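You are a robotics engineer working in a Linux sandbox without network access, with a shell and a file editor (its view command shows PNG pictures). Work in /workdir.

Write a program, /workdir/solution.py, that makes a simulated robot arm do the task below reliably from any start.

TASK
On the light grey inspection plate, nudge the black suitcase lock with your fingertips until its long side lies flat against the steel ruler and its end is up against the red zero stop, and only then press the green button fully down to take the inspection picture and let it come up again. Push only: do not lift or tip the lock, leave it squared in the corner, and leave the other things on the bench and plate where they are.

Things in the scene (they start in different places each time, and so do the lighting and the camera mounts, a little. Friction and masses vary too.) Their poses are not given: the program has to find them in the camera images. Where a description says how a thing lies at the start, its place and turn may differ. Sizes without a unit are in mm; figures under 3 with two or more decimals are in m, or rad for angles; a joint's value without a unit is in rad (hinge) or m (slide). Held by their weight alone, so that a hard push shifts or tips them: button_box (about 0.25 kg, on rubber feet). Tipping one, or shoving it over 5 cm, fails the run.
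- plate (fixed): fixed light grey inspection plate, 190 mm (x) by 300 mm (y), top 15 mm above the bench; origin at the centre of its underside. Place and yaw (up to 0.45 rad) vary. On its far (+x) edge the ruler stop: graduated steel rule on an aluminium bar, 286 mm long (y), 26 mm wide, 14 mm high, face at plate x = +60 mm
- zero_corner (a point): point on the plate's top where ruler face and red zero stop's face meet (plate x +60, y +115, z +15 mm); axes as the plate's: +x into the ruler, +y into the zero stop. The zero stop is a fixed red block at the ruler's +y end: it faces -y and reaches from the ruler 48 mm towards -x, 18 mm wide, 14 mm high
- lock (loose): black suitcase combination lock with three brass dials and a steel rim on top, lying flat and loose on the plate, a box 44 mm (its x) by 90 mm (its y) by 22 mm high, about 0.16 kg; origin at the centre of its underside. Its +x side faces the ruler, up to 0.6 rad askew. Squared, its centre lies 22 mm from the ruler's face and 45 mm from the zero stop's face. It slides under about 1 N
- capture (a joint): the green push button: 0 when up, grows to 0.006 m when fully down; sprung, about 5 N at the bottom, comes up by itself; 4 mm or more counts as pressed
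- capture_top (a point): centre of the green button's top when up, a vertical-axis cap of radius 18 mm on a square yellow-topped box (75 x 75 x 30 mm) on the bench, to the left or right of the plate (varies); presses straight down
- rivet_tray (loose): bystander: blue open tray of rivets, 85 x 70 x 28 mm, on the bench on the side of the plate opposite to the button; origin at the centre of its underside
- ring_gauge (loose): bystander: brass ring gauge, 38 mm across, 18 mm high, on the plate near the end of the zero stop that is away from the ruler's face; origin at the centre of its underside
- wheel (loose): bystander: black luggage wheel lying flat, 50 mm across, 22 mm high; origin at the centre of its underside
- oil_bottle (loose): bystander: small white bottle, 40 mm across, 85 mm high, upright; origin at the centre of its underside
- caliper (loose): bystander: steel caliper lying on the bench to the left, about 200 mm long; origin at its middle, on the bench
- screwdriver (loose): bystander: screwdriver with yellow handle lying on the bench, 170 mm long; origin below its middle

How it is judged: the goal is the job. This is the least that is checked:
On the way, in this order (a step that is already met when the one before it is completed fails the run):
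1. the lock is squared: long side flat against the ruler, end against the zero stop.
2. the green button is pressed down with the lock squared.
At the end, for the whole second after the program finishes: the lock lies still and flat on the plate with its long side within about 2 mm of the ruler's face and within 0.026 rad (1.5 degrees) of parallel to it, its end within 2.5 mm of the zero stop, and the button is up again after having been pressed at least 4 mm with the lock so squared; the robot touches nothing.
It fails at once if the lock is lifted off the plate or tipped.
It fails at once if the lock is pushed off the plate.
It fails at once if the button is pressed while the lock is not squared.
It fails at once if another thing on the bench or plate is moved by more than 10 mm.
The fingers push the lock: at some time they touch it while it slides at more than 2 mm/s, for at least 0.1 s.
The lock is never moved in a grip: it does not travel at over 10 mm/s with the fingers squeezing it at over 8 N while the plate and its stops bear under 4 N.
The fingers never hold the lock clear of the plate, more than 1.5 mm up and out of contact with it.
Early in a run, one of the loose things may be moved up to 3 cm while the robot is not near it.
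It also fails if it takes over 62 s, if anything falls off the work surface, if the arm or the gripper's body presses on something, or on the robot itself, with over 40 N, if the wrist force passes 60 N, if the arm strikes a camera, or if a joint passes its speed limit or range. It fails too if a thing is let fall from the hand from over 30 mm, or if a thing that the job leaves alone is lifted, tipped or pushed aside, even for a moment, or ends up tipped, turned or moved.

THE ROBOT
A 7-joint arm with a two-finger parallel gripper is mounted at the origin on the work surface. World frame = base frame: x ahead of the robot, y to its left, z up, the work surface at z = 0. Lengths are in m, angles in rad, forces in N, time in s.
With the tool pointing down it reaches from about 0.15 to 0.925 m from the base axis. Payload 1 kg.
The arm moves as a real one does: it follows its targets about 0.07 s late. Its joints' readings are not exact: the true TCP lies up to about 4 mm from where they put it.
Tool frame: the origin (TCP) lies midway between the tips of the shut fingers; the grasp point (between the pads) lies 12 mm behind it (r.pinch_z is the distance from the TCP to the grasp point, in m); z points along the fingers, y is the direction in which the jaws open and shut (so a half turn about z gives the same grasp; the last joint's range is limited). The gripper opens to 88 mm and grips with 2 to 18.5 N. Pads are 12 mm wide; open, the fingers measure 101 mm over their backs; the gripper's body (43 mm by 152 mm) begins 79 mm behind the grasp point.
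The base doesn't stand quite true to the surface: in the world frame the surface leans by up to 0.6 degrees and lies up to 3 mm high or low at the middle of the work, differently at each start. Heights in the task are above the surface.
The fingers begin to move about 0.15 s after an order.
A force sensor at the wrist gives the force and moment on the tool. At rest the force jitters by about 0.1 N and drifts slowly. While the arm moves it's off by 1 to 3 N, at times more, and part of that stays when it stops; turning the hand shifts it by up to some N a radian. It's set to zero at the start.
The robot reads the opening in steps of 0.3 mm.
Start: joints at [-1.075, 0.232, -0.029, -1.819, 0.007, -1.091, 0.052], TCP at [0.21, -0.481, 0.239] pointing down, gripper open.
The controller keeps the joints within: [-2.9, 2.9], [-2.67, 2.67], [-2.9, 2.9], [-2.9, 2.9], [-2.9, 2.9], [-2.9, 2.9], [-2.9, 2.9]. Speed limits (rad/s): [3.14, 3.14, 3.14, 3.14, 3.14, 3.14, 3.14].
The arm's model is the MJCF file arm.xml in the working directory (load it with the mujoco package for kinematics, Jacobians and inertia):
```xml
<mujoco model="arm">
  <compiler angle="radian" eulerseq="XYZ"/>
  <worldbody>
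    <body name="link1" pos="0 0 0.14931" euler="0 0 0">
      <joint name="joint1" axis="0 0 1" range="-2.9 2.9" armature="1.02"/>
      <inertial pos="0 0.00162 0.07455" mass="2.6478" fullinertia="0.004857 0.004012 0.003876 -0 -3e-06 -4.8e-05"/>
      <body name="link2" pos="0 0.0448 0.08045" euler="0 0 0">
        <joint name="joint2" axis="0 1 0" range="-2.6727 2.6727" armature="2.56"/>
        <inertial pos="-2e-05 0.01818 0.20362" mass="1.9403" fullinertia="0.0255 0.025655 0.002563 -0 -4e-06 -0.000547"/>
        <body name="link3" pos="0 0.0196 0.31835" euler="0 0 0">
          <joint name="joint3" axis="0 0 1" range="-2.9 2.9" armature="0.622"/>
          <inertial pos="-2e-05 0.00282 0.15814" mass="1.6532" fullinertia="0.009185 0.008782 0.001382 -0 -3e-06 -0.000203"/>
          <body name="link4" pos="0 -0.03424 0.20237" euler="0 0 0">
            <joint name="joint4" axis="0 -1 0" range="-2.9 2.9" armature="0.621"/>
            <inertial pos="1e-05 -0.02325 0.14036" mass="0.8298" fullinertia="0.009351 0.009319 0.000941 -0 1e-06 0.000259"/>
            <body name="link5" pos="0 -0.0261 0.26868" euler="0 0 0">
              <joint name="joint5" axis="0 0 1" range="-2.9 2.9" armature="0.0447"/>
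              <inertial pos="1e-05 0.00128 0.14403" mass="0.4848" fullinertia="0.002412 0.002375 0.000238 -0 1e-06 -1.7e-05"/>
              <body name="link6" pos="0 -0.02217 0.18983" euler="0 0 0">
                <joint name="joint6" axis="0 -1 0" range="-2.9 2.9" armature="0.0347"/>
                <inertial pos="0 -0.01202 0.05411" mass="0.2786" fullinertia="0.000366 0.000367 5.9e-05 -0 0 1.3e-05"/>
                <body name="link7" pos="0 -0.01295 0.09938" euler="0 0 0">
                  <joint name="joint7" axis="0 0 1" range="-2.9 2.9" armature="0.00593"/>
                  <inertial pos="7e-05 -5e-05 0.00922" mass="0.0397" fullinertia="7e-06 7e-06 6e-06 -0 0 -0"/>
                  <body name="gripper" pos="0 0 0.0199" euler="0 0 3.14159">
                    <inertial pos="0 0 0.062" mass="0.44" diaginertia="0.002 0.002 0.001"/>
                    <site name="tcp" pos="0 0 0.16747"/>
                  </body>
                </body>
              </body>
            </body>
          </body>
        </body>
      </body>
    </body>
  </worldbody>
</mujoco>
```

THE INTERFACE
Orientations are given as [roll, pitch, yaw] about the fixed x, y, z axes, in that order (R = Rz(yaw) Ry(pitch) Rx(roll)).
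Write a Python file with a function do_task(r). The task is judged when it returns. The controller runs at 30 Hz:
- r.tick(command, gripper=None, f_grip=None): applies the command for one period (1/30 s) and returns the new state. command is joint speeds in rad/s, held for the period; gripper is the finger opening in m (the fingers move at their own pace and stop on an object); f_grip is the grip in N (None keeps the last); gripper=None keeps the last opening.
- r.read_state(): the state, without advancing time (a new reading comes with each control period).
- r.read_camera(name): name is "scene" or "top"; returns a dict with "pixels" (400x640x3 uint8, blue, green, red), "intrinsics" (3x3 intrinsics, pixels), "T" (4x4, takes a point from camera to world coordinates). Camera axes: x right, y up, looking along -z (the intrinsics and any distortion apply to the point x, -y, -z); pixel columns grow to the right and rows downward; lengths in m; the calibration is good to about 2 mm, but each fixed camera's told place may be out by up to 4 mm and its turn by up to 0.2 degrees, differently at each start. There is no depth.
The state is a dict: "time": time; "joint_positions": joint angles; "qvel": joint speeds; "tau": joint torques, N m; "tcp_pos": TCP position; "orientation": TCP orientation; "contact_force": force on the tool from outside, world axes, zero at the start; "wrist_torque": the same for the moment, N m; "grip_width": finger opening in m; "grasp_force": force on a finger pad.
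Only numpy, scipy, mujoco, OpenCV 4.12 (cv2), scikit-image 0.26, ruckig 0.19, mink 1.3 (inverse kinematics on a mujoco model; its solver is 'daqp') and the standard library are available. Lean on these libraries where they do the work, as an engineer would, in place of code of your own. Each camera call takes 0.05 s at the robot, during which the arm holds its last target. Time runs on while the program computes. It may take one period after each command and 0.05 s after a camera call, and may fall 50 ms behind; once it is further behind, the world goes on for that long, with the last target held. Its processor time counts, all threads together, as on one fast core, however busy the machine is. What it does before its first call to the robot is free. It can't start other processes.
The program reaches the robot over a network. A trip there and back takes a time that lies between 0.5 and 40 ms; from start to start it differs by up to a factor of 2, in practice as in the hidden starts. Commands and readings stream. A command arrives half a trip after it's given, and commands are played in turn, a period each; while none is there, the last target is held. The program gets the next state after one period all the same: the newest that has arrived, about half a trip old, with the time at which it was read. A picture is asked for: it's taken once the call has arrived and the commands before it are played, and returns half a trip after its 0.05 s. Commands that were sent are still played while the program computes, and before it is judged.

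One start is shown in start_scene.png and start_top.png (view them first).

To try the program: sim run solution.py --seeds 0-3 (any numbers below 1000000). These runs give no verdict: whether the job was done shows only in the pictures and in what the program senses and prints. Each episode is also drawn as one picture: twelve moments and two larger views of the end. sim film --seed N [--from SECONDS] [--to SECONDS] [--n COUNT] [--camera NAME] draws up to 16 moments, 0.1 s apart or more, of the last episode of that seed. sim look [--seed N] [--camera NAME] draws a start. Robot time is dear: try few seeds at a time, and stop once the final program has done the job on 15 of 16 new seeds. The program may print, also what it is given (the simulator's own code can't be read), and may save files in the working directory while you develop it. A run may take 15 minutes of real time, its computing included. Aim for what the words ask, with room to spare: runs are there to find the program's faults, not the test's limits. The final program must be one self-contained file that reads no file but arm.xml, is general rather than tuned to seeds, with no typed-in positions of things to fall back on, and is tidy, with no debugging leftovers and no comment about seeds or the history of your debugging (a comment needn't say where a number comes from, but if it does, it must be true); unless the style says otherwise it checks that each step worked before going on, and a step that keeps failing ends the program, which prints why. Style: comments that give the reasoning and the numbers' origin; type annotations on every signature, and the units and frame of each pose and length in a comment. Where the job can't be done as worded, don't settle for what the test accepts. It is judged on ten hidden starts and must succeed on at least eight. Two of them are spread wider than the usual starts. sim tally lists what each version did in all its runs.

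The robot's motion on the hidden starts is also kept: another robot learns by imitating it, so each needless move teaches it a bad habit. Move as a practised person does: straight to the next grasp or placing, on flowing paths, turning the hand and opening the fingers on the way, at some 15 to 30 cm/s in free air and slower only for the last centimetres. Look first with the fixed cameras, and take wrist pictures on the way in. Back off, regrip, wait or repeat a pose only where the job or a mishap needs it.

View /workdir/start_scene.png

View /workdir/start_top.png

```bash
cd /workdir; ls -la; sim --help; sim run --help; sim look --help; sim film --help; nproc
```

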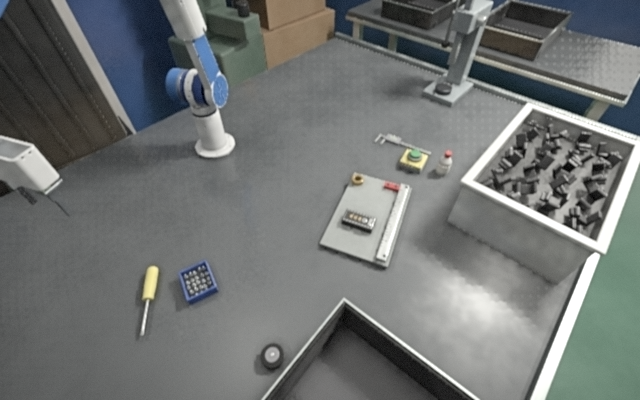

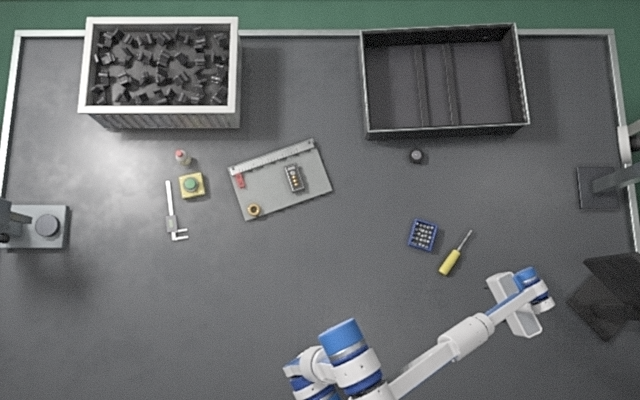

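```text
total 736
drwxr-xr-x  3 agent agent   4096 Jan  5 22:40 .
drwxr-xr-x 23 root  root    4096 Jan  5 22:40 ..
-rw-r--r--  1 agent agent   2384 Jan  1  1970 arm.xml
drwxr-xr-x  2 agent agent   4096 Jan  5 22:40 pics
-rw-r--r--  1 agent agent 352296 Jan  1  1970 start_scene.png
-rw-r--r--  1 agent agent 378039 Jan  1  1970 start_top.png
usage: sim [-h] {run,look,film,tally} ...

positional arguments:
  {run,look,film,tally}

options:
  -h, --help            show this help message and exit
usage: sim run [-h] [--seeds SEEDS] [--film] program

positional arguments:
  program

options:
  -h, --help     show this help message and exit
  --seeds SEEDS
  --film
usage: sim look [-h] [--seed SEED] [--camera CAMERA]

options:
  -h, --help       show this help message and exit
  --seed SEED
  --camera CAMERA
usage: sim film [-h] [--seed SEED] [--from START] [--to STOP] [--n N]
                [--camera CAMERA]

options:
  -h, --help       show this help message and exit
  --seed SEED
  --from START
  --to STOP
  --n N
  --camera CAMERA
4
```

```bash
cd /workdir; for s in 0 1 2 3; do sim look --seed $s; done; ls pics; sim tally; python -c "import matplotlib; print(matplotlib.__version__)"
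```

```text
picture: /workdir/pics/look_1.png
picture: /workdir/pics/look_2.png
picture: /workdir/pics/look_3.png
picture: /workdir/pics/look_4.png
look_1.png
look_2.png
look_3.png
look_4.png
no runs yet
Traceback (most recent call last):
  File "<string>", line 1, in <module>
    import matplotlib; print(matplotlib.__version__)
    ^^^^^^^^^^^^^^^^^
ModuleNotFoundError: No module named 'matplotlib'
```

View /workdir/pics/look_1.png

View /workdir/pics/look_2.png

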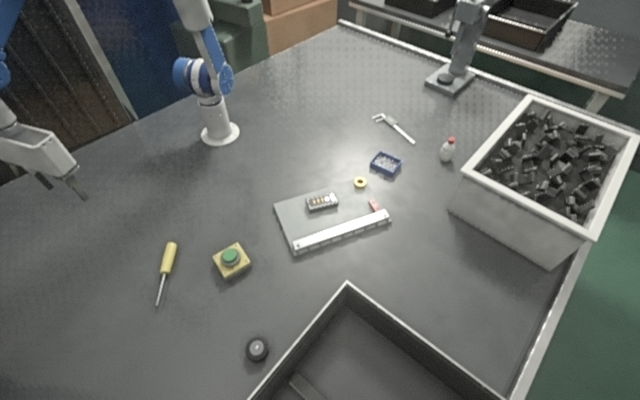

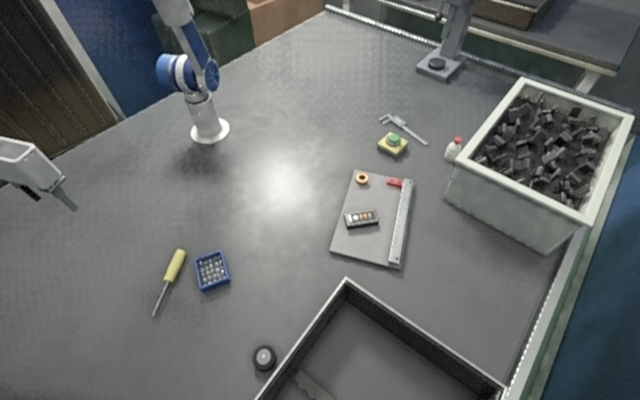

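```bash
cd /workdir; mkdir -p data; cat > grab.py <<'E'
import numpy as np, pickle, hashlib
def do_task(r):
    out=[]
    s=r.read_state()
    for k in range(3):
        for n in ("top","scene"):
            c=r.read_camera(n); c["name"]=n; c["t"]=r.read_state()["time"]; out.append(c)
    h=hashlib.md5(out[0]["T"].tobytes()).hexdigest()[:6]
    pickle.dump((s,out),open(f"data/g_{h}.pkl","wb"))
    np.set_printoptions(precision=4,suppress=True)
    print(h,[round(c["t"],3) for c in out])
    if 1:
        print(s)
        for c in out[:2]: print({k:v for k,v in c.items() if k!="pixels"})
E
sim run grab.py --seeds 0-1; ls data pics
```

```text
seed 0: ran (1.84 s)
  peaks (forces smoothed over 0.04 s; joint_speed as a share of its limit): {'wrist_N': 0.01, 'joint_speed': 0.0}
  printed:
    8be4fe [0.075, 0.167, 0.25, 0.342, 0.433, 0.525]
    {'time': 0.0, 'joint_positions': array([-1.0755,  0.2315, -0.0286, -1.8203,  0.0076, -1.0911,  0.0522]), 'qvel': array([-0.0024, -0.0012, -0.0017, -0.0003,  0.0009,  0.0038,  0.001 ]), 'tau': array([ -0.0649, -13.0669,  -0.3593,   5.8722,  -0.2271,   0.0348,
             0.029 ]), 'tcp_pos': array([ 0.21  , -0.4806,  0.2381]), 'orientation': array([-3.1415,  0.0012, -1.159 ]), 'contact_force': array([0., 0., 0.]), 'wrist_torque': array([-0.0038, -0.0024, -0.0057]), 'grasp_force': 0.0, 'grip_width': 0.088044}
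    {'intrinsics': array([[491.1182,   0.    , 308.4338],
           [  0.    , 491.1182, 197.5462],
           [  0.    ,   0.    ,   1.    ]]), 'T': array([[ 0.0123,  0.9817, -0.1898,  0.2177],
           [-0.9999,  0.0113, -0.0062, -0.014 ],
           [-0.0039,  0.1899,  0.9818,  1.599 ],
           [ 0.    ,  0.    ,  0.    ,  1.    ]]), 'name': 'top', 't': 0.075}
    {'intrinsics': array([[318.8593,   0.    , 319.4927],
           [  0.    , 318.8593, 197.9955],
           [  0.    ,   0.    ,   1.    ]]), 'T': array([[ 0.7359, -0.5232,  0.4298,  0.9072],
           [ 0.6771,  0.5617, -0.4755, -0.4483],
           [ 0.0073,  0.6409,  0.7676,  0.7675],
           [ 0.    ,  0.    ,  0.    ,  1.    ]]), 'name': 'scene', 't': 0.1667}
seed 1: ran (1.83 s)
  peaks (forces smoothed over 0.04 s; joint_speed as a share of its limit): {'wrist_N': 0.01, 'joint_speed': 0.0}
  printed:
    916e40 [0.075, 0.158, 0.25, 0.342, 0.425, 0.517]
    {'time': 0.0, 'joint_positions': array([-1.0755,  0.2315, -0.0286, -1.8203,  0.0076, -1.091 ,  0.0521]), 'qvel': array([-0.0019, -0.0004,  0.0026,  0.0018,  0.0014,  0.0024,  0.0013]), 'tau': array([  0.0507, -13.0623,  -0.281 ,   5.9034,  -0.1903,   0.0443,
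             0.0285]), 'tcp_pos': array([ 0.21  , -0.4806,  0.2381]), 'orientation': array([-3.1415,  0.0012, -1.159 ]), 'contact_force': array([0., 0., 0.]), 'wrist_torque': array([ 0.0056, -0.0128,  0.0038]), 'grasp_force': 0.0, 'grip_width': 0.088044}
    {'intrinsics': array([[491.1182,   0.    , 308.4338],
           [  0.    , 491.1182, 197.5462],
           [  0.    ,   0.    ,   1.    ]]), 'T': array([[ 0.0142,  0.9824, -0.1865,  0.2323],
           [-0.9997,  0.0179,  0.0182,  0.0157],
           [ 0.0213,  0.1862,  0.9823,  1.5821],
           [ 0.    ,  0.    ,  0.    ,  1.    ]]), 'name': 'top', 't': 0.075}
    {'intrinsics': array([[318.8593,   0.    , 319.4927],
           [  0.    , 318.8593, 197.9955],
           [  0.    ,   0.    ,   1.    ]]), 'T': array([[ 0.7656, -0.5022,  0.402 ,  0.8967],
           [ 0.643 ,  0.6155, -0.4557, -0.4234],
           [-0.0186,  0.6074,  0.7942,  0.7667],
           [ 0.    ,  0.    ,  0.    ,  1.    ]]), 'name': 'scene', 't': 0.1583}
2 run
data:
g_8be4fe.pkl
g_916e40.pkl

pics:
look_1.png
look_2.png
look_3.png
look_4.png
```

```bash
cd /workdir; sed -i 's/    if 1:/    if 0:/' grab.py; sim run grab.py --seeds 2-19 > g.log; python - <<'E'
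import re,os
t=open('g.log').read()
os.rename('data/g_8be4fe.pkl','data/s0.pkl');os.rename('data/g_916e40.pkl','data/s1.pkl')
for s,h in re.findall(r'seed (\d+):.*?printed:\s+(\w{6})',t,re.S): os.rename(f'data/g_{h}.pkl',f'data/s{s}.pkl')
E
ls data
cat > ortho.py <<'E'
import numpy as np,pickle,cv2
def proj(c,P):
    T=c['T'];p=(P-T[:3,3])@T[:3,:3];K=c['intrinsics']
    return np.stack([K[0,0]*p[...,0]/-p[...,2]+K[0,2],K[1,1]*-p[...,1]/-p[...,2]+K[1,2]],-1)
def ortho(c,x0,x1,y0,y1,z,res):
    X,Y=np.meshgrid(np.arange(x1,x0,-res),np.arange(y1,y0,-res),indexing='ij')
    uv=proj(c,np.stack([X,Y,X*0+z],-1)).astype('f4')
    return cv2.remap(c['pixels'],uv[...,0],uv[...,1],cv2.INTER_CUBIC)
if __name__=='__main__':
  for k,n in enumerate(('top','scene')):
    ims=[]
    for s in range(20):
        st,o=pickle.load(open(f'data/s{s}.pkl','rb'))
        im=ortho(o[k],.25,.8,-.45,.45,.025,.002); cv2.putText(im,str(s),(5,20),0,.6,(0,255,255));ims.append(im)
    cv2.imwrite(f'pics/o_{n}.png',np.vstack([np.hstack(ims[i:i+4]) for i in range(0,20,4)]))
E
python ortho.py
```

View /workdir/pics/o_top.png

View /workdir/pics/o_scene.png

```text
s0.pkl
s1.pkl
s10.pkl
s11.pkl
s12.pkl
s13.pkl
s14.pkl
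s15.pkl
s16.pkl
s17.pkl
s18.pkl
s19.pkl
s2.pkl
s3.pkl
s4.pkl
s5.pkl
s6.pkl
s7.pkl
s8.pkl
s9.pkl
```

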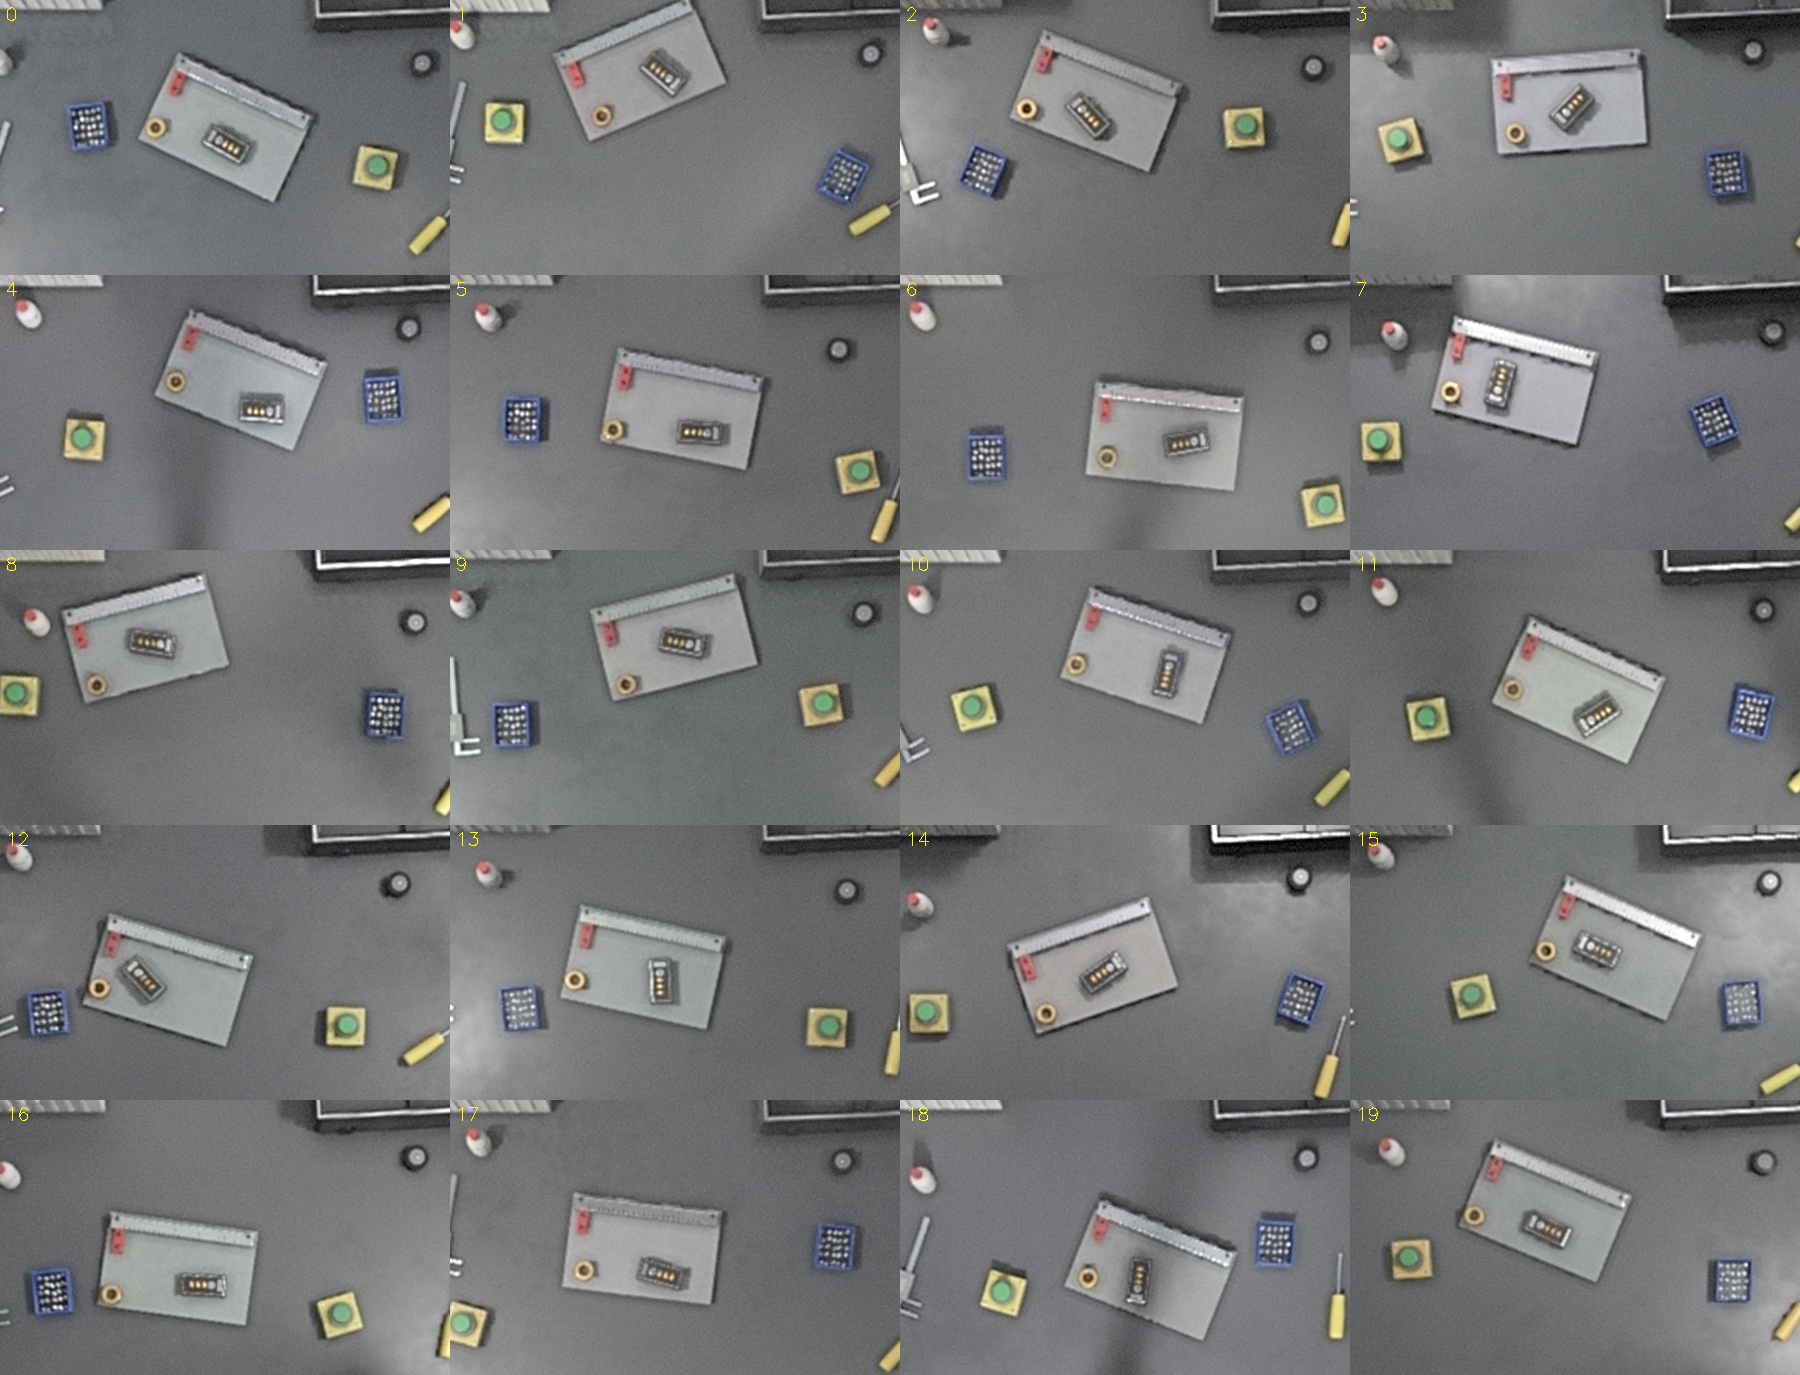

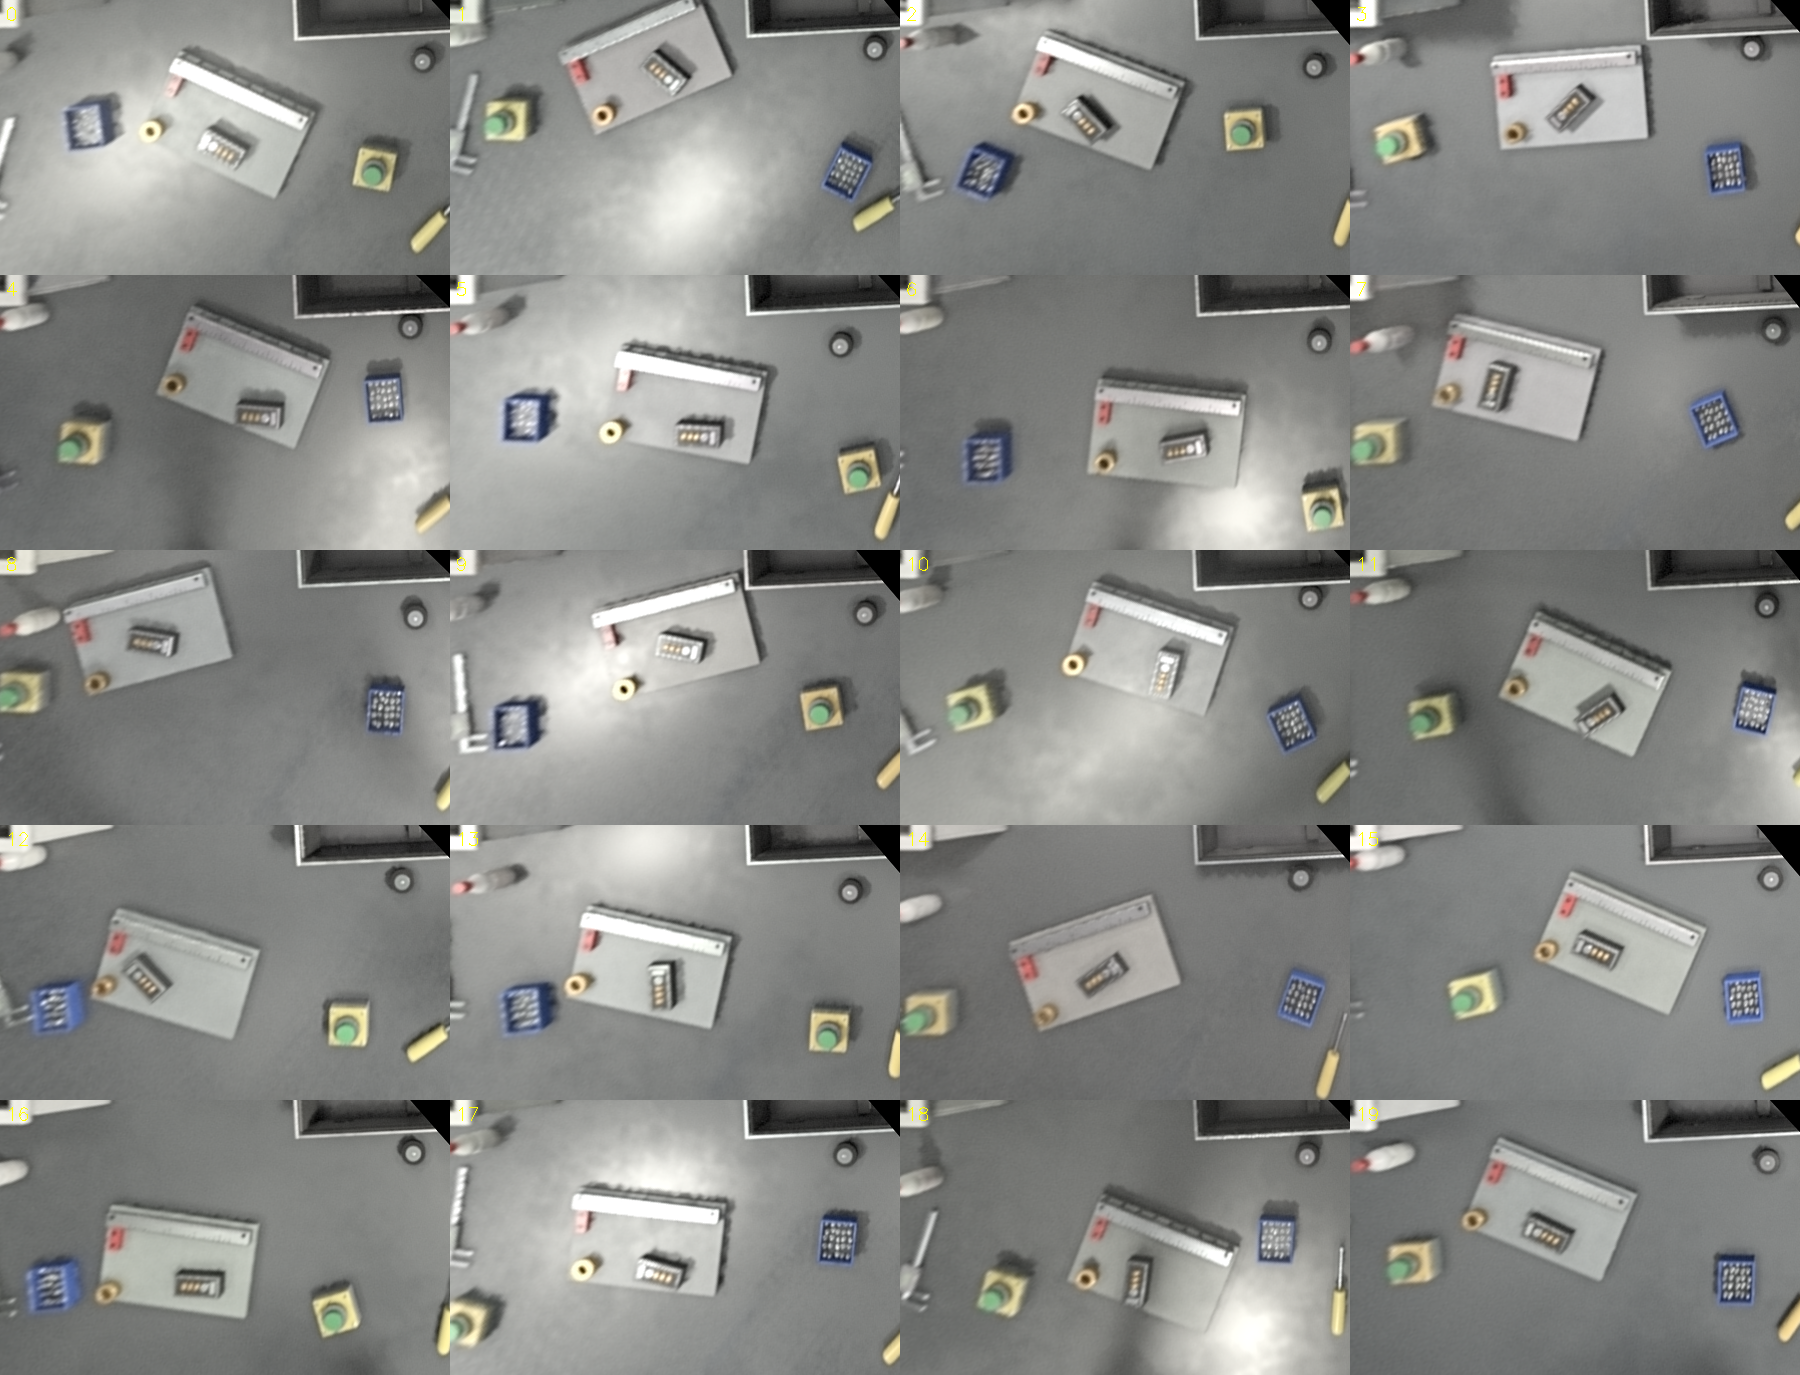

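```bash
cd /workdir; cat > z.py <<'E'
from ortho import *
rows=[]
for s,(x,y) in {0:(.55,0),3:(.6,0.01),10:(.59,-.04)}.items():
    st,o=pickle.load(open(f'data/s{s}.pkl','rb'))
    rows.append(np.vstack([ortho(o[k],x-.16,x+.16,y-.2,y+.2,.029,.0007) for k in (0,1)]))
    print(np.std(o[0]['pixels'].astype(float)-o[2]['pixels'])/1.41,np.std(o[1]['pixels'].astype(float)-o[3]['pixels'])/1.41, np.abs(o[0]['T']-o[2]['T']).max())
h=min(r.shape[0] for r in rows)
cv2.imwrite('pics/z.png',np.hstack([r[:h] for r in rows]))
E
python z.py
```

View /workdir/pics/z.png

```text
3.314511002892434 1.7095283151290899 0.0
3.39505922525665 1.613680527189634 0.0
3.2004346337386136 1.8093625335910406 0.0
```

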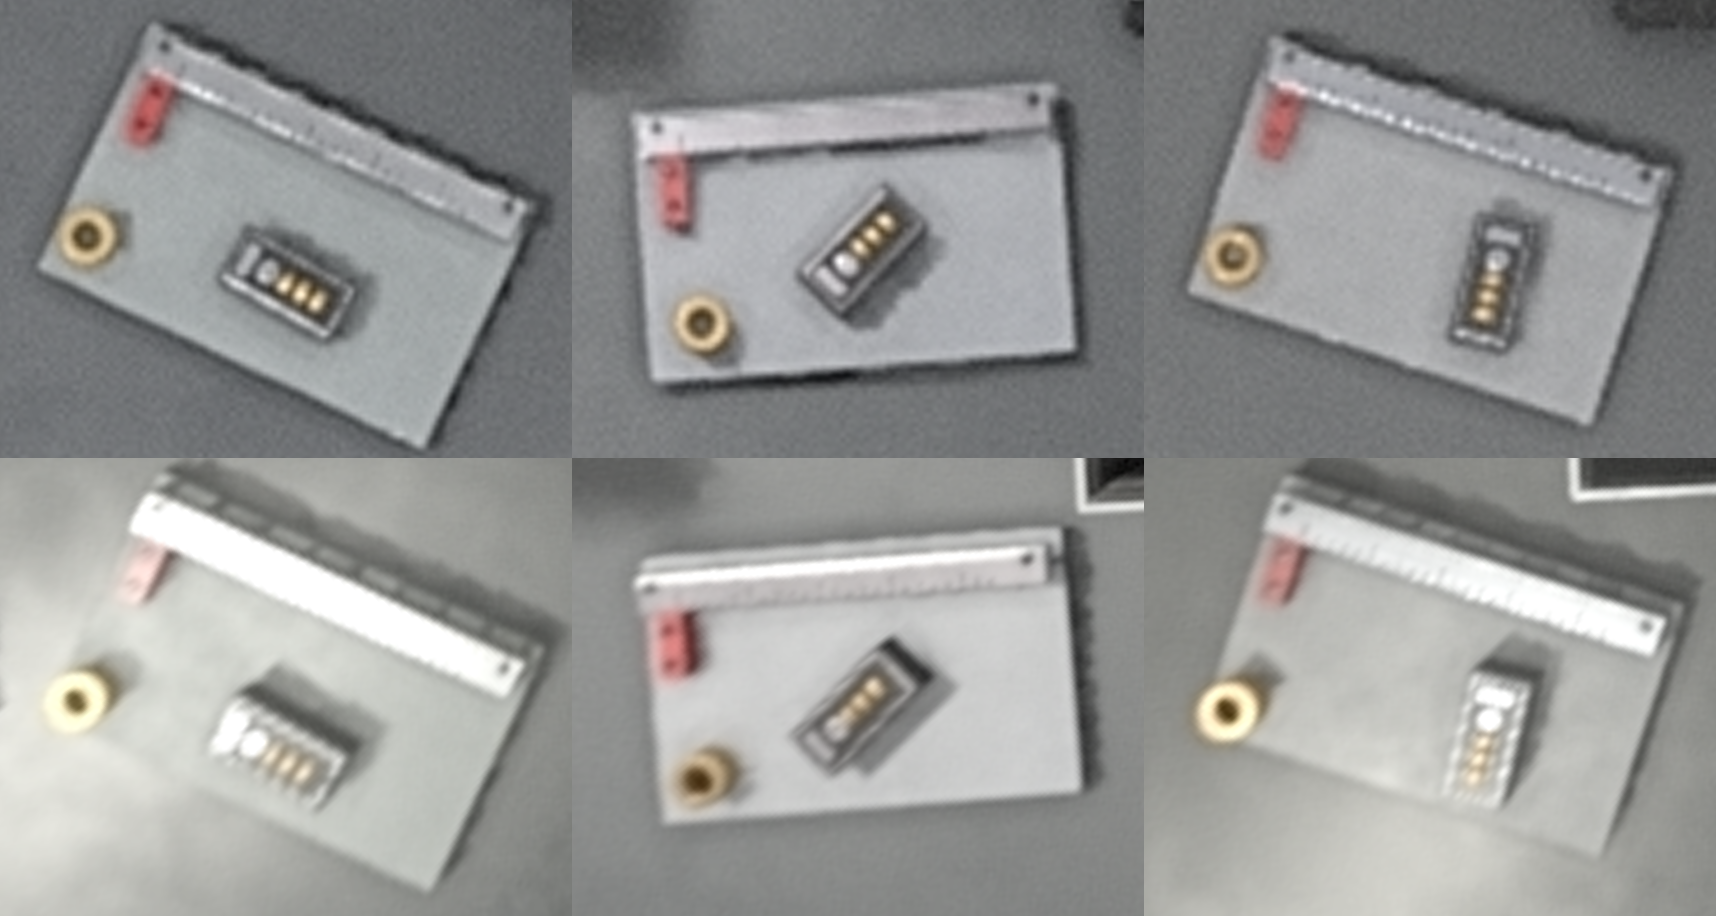

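```bash
cd /workdir; cat > p1.py <<'E'
from ortho import *
from scipy import ndimage as ni, optimize as op
def rot(a): return np.array([[np.cos(a),-np.sin(a)],[np.sin(a),np.cos(a)]])
def W(pose,xy,z):
    p=xy@rot(pose[2]).T+pose[:2]; return np.concatenate([p,np.full(p.shape[:-1]+(1,),z)],-1)
def patch(c,pose,hx,hy,z,res):
    g=np.stack(np.meshgrid(np.arange(-hx,hx+res/2,res),np.arange(-hy,hy+res/2,res),indexing='ij'),-1)
    uv=proj(c,W(pose,g,z)).astype('f4'); return cv2.remap(c['pixels'].astype('f4'),uv[...,0],uv[...,1],cv2.INTER_CUBIC),g
def plate(c):
    im,g=patch(c,np.array([.55,0,0]),.35,.55,.029,.002)
    red=(im[...,2]-np.maximum(im[...,0],im[...,1])>40)&(im[...,1]-im[...,0]<20)
    l,n=ni.label(red); gray=c['pixels'].mean(2)
    pts=[];nr=[]
    for s in(-1,1):
        for t in np.linspace(-.14,.14,50): pts.append((s*.095,t));nr.append((s,0))
        for t in np.linspace(-.085,.05,30): pts.append((t,s*.15));nr.append((0,s))
    pts=np.array(pts);nr=np.array(nr)
    def sc(p,d):
        f=lambda q:ni.map_coordinates(gray,proj(c,W(p,q,.015))[:,::-1].T,order=1)
        return np.mean(np.tanh((f(pts-d*nr)-f(pts+d*nr))/80))
    C=[]
    for k in range(1,n+1):
        if (l==k).sum()>60:
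            m=g[l==k].mean(0)+[.55,0]
            C+=[np.r_[m-rot(a)@[.036,.124],a] for a in np.arange(-.8,.8,.02)]
    p=max(C,key=lambda p:sc(p,.006))
    r=op.minimize(lambda p:-sc(p,.002),p,method='Nelder-Mead',options=dict(initial_simplex=p+np.vstack([np.zeros(3),np.diag([.002,.002,.015])]),xatol=1e-4,fatol=1))
    return r.x,-r.fun
if __name__=='__main__':
  P=[];L=[];D=[]
  for s in range(20):
    st,o=pickle.load(open(f'data/s{s}.pkl','rb'));c=o[0];D.append(o)
    p,q=plate(c); P.append(patch(c,p,.11,.165,.029,.0005)[0])
    im,g=patch(c,p,.09,.14,.037,.001)
    y=((im[...,2]-im[...,0])>35)&(g[...,1]<.085)&(np.hypot(g[...,0]+.055,g[...,1]-.118)>.04)
    m=g[y].mean(0);u=np.linalg.svd(g[y]-m,full_matrices=False)[2][0]
    a=np.arctan2(u[1],u[0])-np.pi/2
    cand=[np.r_[W(p,m+rot(b)@[0,-.014],0)[:2],b+p[2]] for b in(a,a+np.pi)]
    l=max(cand,key=lambda l:patch(c,l,.005,.02,.037,.001)[0][:,:10].mean());L.append(l)
    print(s,p.round(3),round(q,2),(rot(-p[2])@(l[:2]-p[:2])).round(3),round((l[2]-p[2]+np.pi/2)%np.pi-np.pi/2,2))
  L=[(D[s][k],L[s].copy()) for k in (0,1) for s in range(20)]
  for it in range(4):
    T=np.mean([patch(c,l,.022,.045,.037,.001)[0] for c,l in L[:20]],0)
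    for c,l in L:
        f=lambda p:-np.corrcoef(patch(c,p,.022,.045,.037,.001)[0].ravel(),T.ravel())[0,1]
        if it==1: l[:]=min([l+[a,b,0] for a in np.arange(-.01,.011,.002) for b in np.arange(-.01,.011,.002)],key=f)
        l[:]=op.minimize(f,l,method='Nelder-Mead',options=dict(initial_simplex=l+np.vstack([np.zeros(3),np.diag([.002,.002,.05])]),xatol=1e-4,fatol=1)).x
  ims=[np.mean([patch(c,l,.035,.06,.037,.0002)[0] for c,l in LL],0) for LL in (L[:20],L[20:])]
  for im in ims: im[25::50,::4]=(0,255,0); im[::4,::50]=(0,255,0)
  Pm=np.median(P,0); Pm[::20,::4]=(0,255,0);Pm[::4,10::20]=(0,255,0)
  Pm=cv2.resize(Pm,(1202,802))
  cv2.imwrite('pics/z.png',np.vstack([np.hstack(ims),Pm]))
  np.set_printoptions(linewidth=250,suppress=True)
  for LL in (L[:20],L[20:]):
    T=np.mean([patch(c,l,.03,.054,.037,.001)[0] for c,l in LL],0)
    print('y',list(zip(range(-54,55),T[27:34].mean((0,2)).round().astype(int).tolist())))
    print('x',list(zip(range(-30,31),T[:,55:85].mean((1,2)).round().astype(int).tolist())))
  print((np.array([L[20+s][1]-L[s][1] for s in range(20)])*1000).round(1))
E
python p1.py
```

View /workdir/pics/z.png

```text
0 [ 0.547 -0.001 -0.439] 0.62 [-0.033 -0.014] -0.09
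1 [0.665 0.072 0.403] 0.52 [-0.035 -0.038] -1.13
2 [ 0.601  0.059 -0.372] 0.5 [-0.035  0.005] -0.46
3 [0.601 0.014 0.077] 0.6 [-0.017 -0.003] 0.72
4 [ 0.593 -0.031 -0.381] 0.56 [-0.046 -0.065] 0.34
5 [ 0.534 -0.013 -0.195] 0.49 [-0.042 -0.045] 0.14
6 [ 0.48  -0.079 -0.114] 0.49 [-0.012 -0.045] 0.3
7 [ 0.592  0.122 -0.247] 0.7 [-0.017  0.025] 1.54
8 [0.626 0.162 0.256] 0.58 [-0.019 -0.015] -0.44
9 [0.629 0.003 0.248] 0.53 [-0.02  -0.013] -0.44
10 [ 0.591 -0.04  -0.317] 0.56 [-0.022 -0.053] -1.52
11 [ 0.521 -0.006 -0.424] 0.58 [-0.035 -0.056] 1.0
12 [ 0.493  0.116 -0.288] 0.55 [-0.012  0.047] -0.53
13 [ 0.518  0.064 -0.217] 0.51 [-0.019 -0.039] -1.31
14 [0.522 0.066 0.324] 0.57 [-0.022 -0.018] 0.29
15 [ 0.556 -0.082 -0.413] 0.45 [-0.02   0.034] 0.02
16 [ 0.466  0.096 -0.136] 0.53 [-0.029 -0.06 ] 0.08
17 [ 0.504  0.067 -0.121] 0.51 [-0.048 -0.041] -0.16
18 [ 0.462 -0.051 -0.379] 0.49 [-0.033  0.013] -1.33
19 [ 0.582  0.061 -0.392] 0.47 [-0.037 -0.046] -0.06
y [(-54, 144), (-53, 143), (-52, 142), (-51, 141), (-50, 139), (-49, 137), (-48, 134), (-47, 129), (-46, 124), (-45, 118), (-44, 113), (-43, 110), (-42, 110), (-41, 113), (-40, 118), (-39, 122), (-38, 125), (-37, 128), (-36, 134), (-35, 146), (-34, 160), (-33, 174), (-32, 184), (-31, 190), (-30, 192), (-29, 190), (-28, 183), (-27, 169), (-26, 149), (-25, 129), (-24, 112), (-23, 106), (-22, 111), (-21, 126), (-20, 146), (-19, 166), (-18, 181), (-17, 190), (-16, 194), (-15, 194), (-14, 193), (-13, 191), (-12, 189), (-11, 187), (-10, 183), (-9, 175), (-8, 162), (-7, 146), (-6, 131), (-5, 122), (-4, 124), (-3, 136), (-2, 155), (-1, 173), (0, 186), (1, 191), (2, 186), (3, 171), (4, 148), (5, 123), (6, 103), (7, 94), (8, 99), (9, 116), (10, 141), (11, 167), (12, 187), (13, 198), (14, 198), (15, 188), (16, 169), (17, 145), (18, 121), (19, 103), (20, 97), (21, 106), (22, 126), (23, 151), (24, 174), (25, 191), (26, 198), (27, 195), (28, 182), (29, 163), (30, 139), (31, 116), (32, 97), (33, 83), (34, 76), (35, 75), (36, 79), (37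, 85), (38, 92), (39, 100), (40, 110), (41, 120), (42, 127), (43, 130), (44, 128), (45, 123), (46, 117), (47, 114), (48, 112), (49, 113), (50, 116), (51, 119), (52, 123), (53, 127), (54, 130)]
x [(-30, 135), (-29, 131), (-28, 127), (-27, 122), (-26, 115), (-25, 108), (-24, 104), (-23, 102), (-22, 104), (-21, 110), (-20, 120), (-19, 130), (-18, 137), (-17, 136), (-16, 129), (-15, 116), (-14, 102), (-13, 89), (-12, 79), (-11, 73), (-10, 72), (-9, 75), (-8, 83), (-7, 94), (-6, 107), (-5, 120), (-4, 134), (-3, 145), (-2, 153), (-1, 158), (0, 160), (1, 157), (2, 151), (3, 142), (4, 130), (5, 117), (6, 104), (7, 92), (8, 83), (9, 75), (10, 71), (11, 72), (12, 77), (13, 87), (14, 99), (15, 112), (16, 124), (17, 132), (18, 134), (19, 130), (20, 122), (21, 114), (22, 108), (23, 107), (24, 109), (25, 113), (26, 118), (27, 123), (28, 127), (29, 130), (30, 133)]
y [(-54, 144), (-53, 139), (-52, 133), (-51, 128), (-50, 125), (-49, 124), (-48, 125), (-47, 127), (-46, 132), (-45, 139), (-44, 147), (-43, 154), (-42, 161), (-41, 167), (-40, 170), (-39, 172), (-38, 173), (-37, 176), (-36, 182), (-35, 189), (-34, 197), (-33, 204), (-32, 210), (-31, 213), (-30, 214), (-29, 213), (-28, 208), (-27, 199), (-26, 187), (-25, 173), (-24, 162), (-23, 158), (-22, 161), (-21, 171), (-20, 183), (-19, 193), (-18, 200), (-17, 203), (-16, 204), (-15, 205), (-14, 205), (-13, 204), (-12, 203), (-11, 202), (-10, 199), (-9, 194), (-8, 185), (-7, 175), (-6, 164), (-5, 158), (-4, 159), (-3, 167), (-2, 178), (-1, 189), (0, 196), (1, 198), (2, 194), (3, 184), (4, 171), (5, 156), (6, 144), (7, 139), (8, 142), (9, 153), (10, 167), (11, 180), (12, 190), (13, 194), (14, 193), (15, 186), (16, 176), (17, 162), (18, 148), (19, 139), (20, 137), (21, 144), (22, 156), (23, 171), (24, 184), (25, 193), (26, 197), (27, 195), (28, 187), (29, 175), (30, 160), (31, 144), (32, 131), (33, 121), (34, 115), (35, 114), (36, 115), (37, 119), (38, 124), (39, 132), (40, 140), (41, 148), (42, 155), (43, 159), (44, 160), (45, 157),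 (46, 154), (47, 150), (48, 146), (49, 143), (50, 141), (51, 140), (52, 141), (53, 143), (54, 146)]
x [(-30, 131), (-29, 131), (-28, 133), (-27, 135), (-26, 138), (-25, 142), (-24, 146), (-23, 151), (-22, 154), (-21, 158), (-20, 160), (-19, 160), (-18, 158), (-17, 154), (-16, 147), (-15, 139), (-14, 130), (-13, 122), (-12, 116), (-11, 113), (-10, 113), (-9, 117), (-8, 123), (-7, 131), (-6, 140), (-5, 149), (-4, 158), (-3, 166), (-2, 172), (-1, 175), (0, 175), (1, 174), (2, 169), (3, 163), (4, 155), (5, 146), (6, 136), (7, 128), (8, 120), (9, 114), (10, 111), (11, 110), (12, 112), (13, 117), (14, 125), (15, 135), (16, 144), (17, 152), (18, 157), (19, 158), (20, 156), (21, 152), (22, 145), (23, 138), (24, 131), (25, 125), (26, 119), (27, 116), (28, 114), (29, 113), (30, 114)]
[[ -3.5   4.9  11.3]
 [  5.3  -6.  -10.9]
 [ -5.7   2.4  -0.3]
 [ -0.1   2.6   3.4]
 [ -4.4   3.4  -7.3]
 [  0.1   0.3  15.2]
 [ -6.5   2.6  -4.5]
 [ -3.3   4.9  14.2]
 [  5.6  -1.1  -4.3]
 [ -6.1   1.7  -5.7]
 [  2.6   1.9  -7.4]
 [  4.4  -4.9  12.1]
 [  3.2  -7.3  34.1]
 [ -8.1  -4.2  11.5]
 [ -3.6   1.5  -7.6]
 [  1.7  -1.1  13.3]
 [  4.7   8.2  -1.5]
 [  5.1  -1.    2.4]
 [  1.5   1.6   1.6]
 [ -5.9  -0.9 -22. ]]
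[ WARN:0@10.400] global loadsave.cpp:1063 imwrite_ Unsupported depth image for selected encoder is fallbacked to CV_8U.
```

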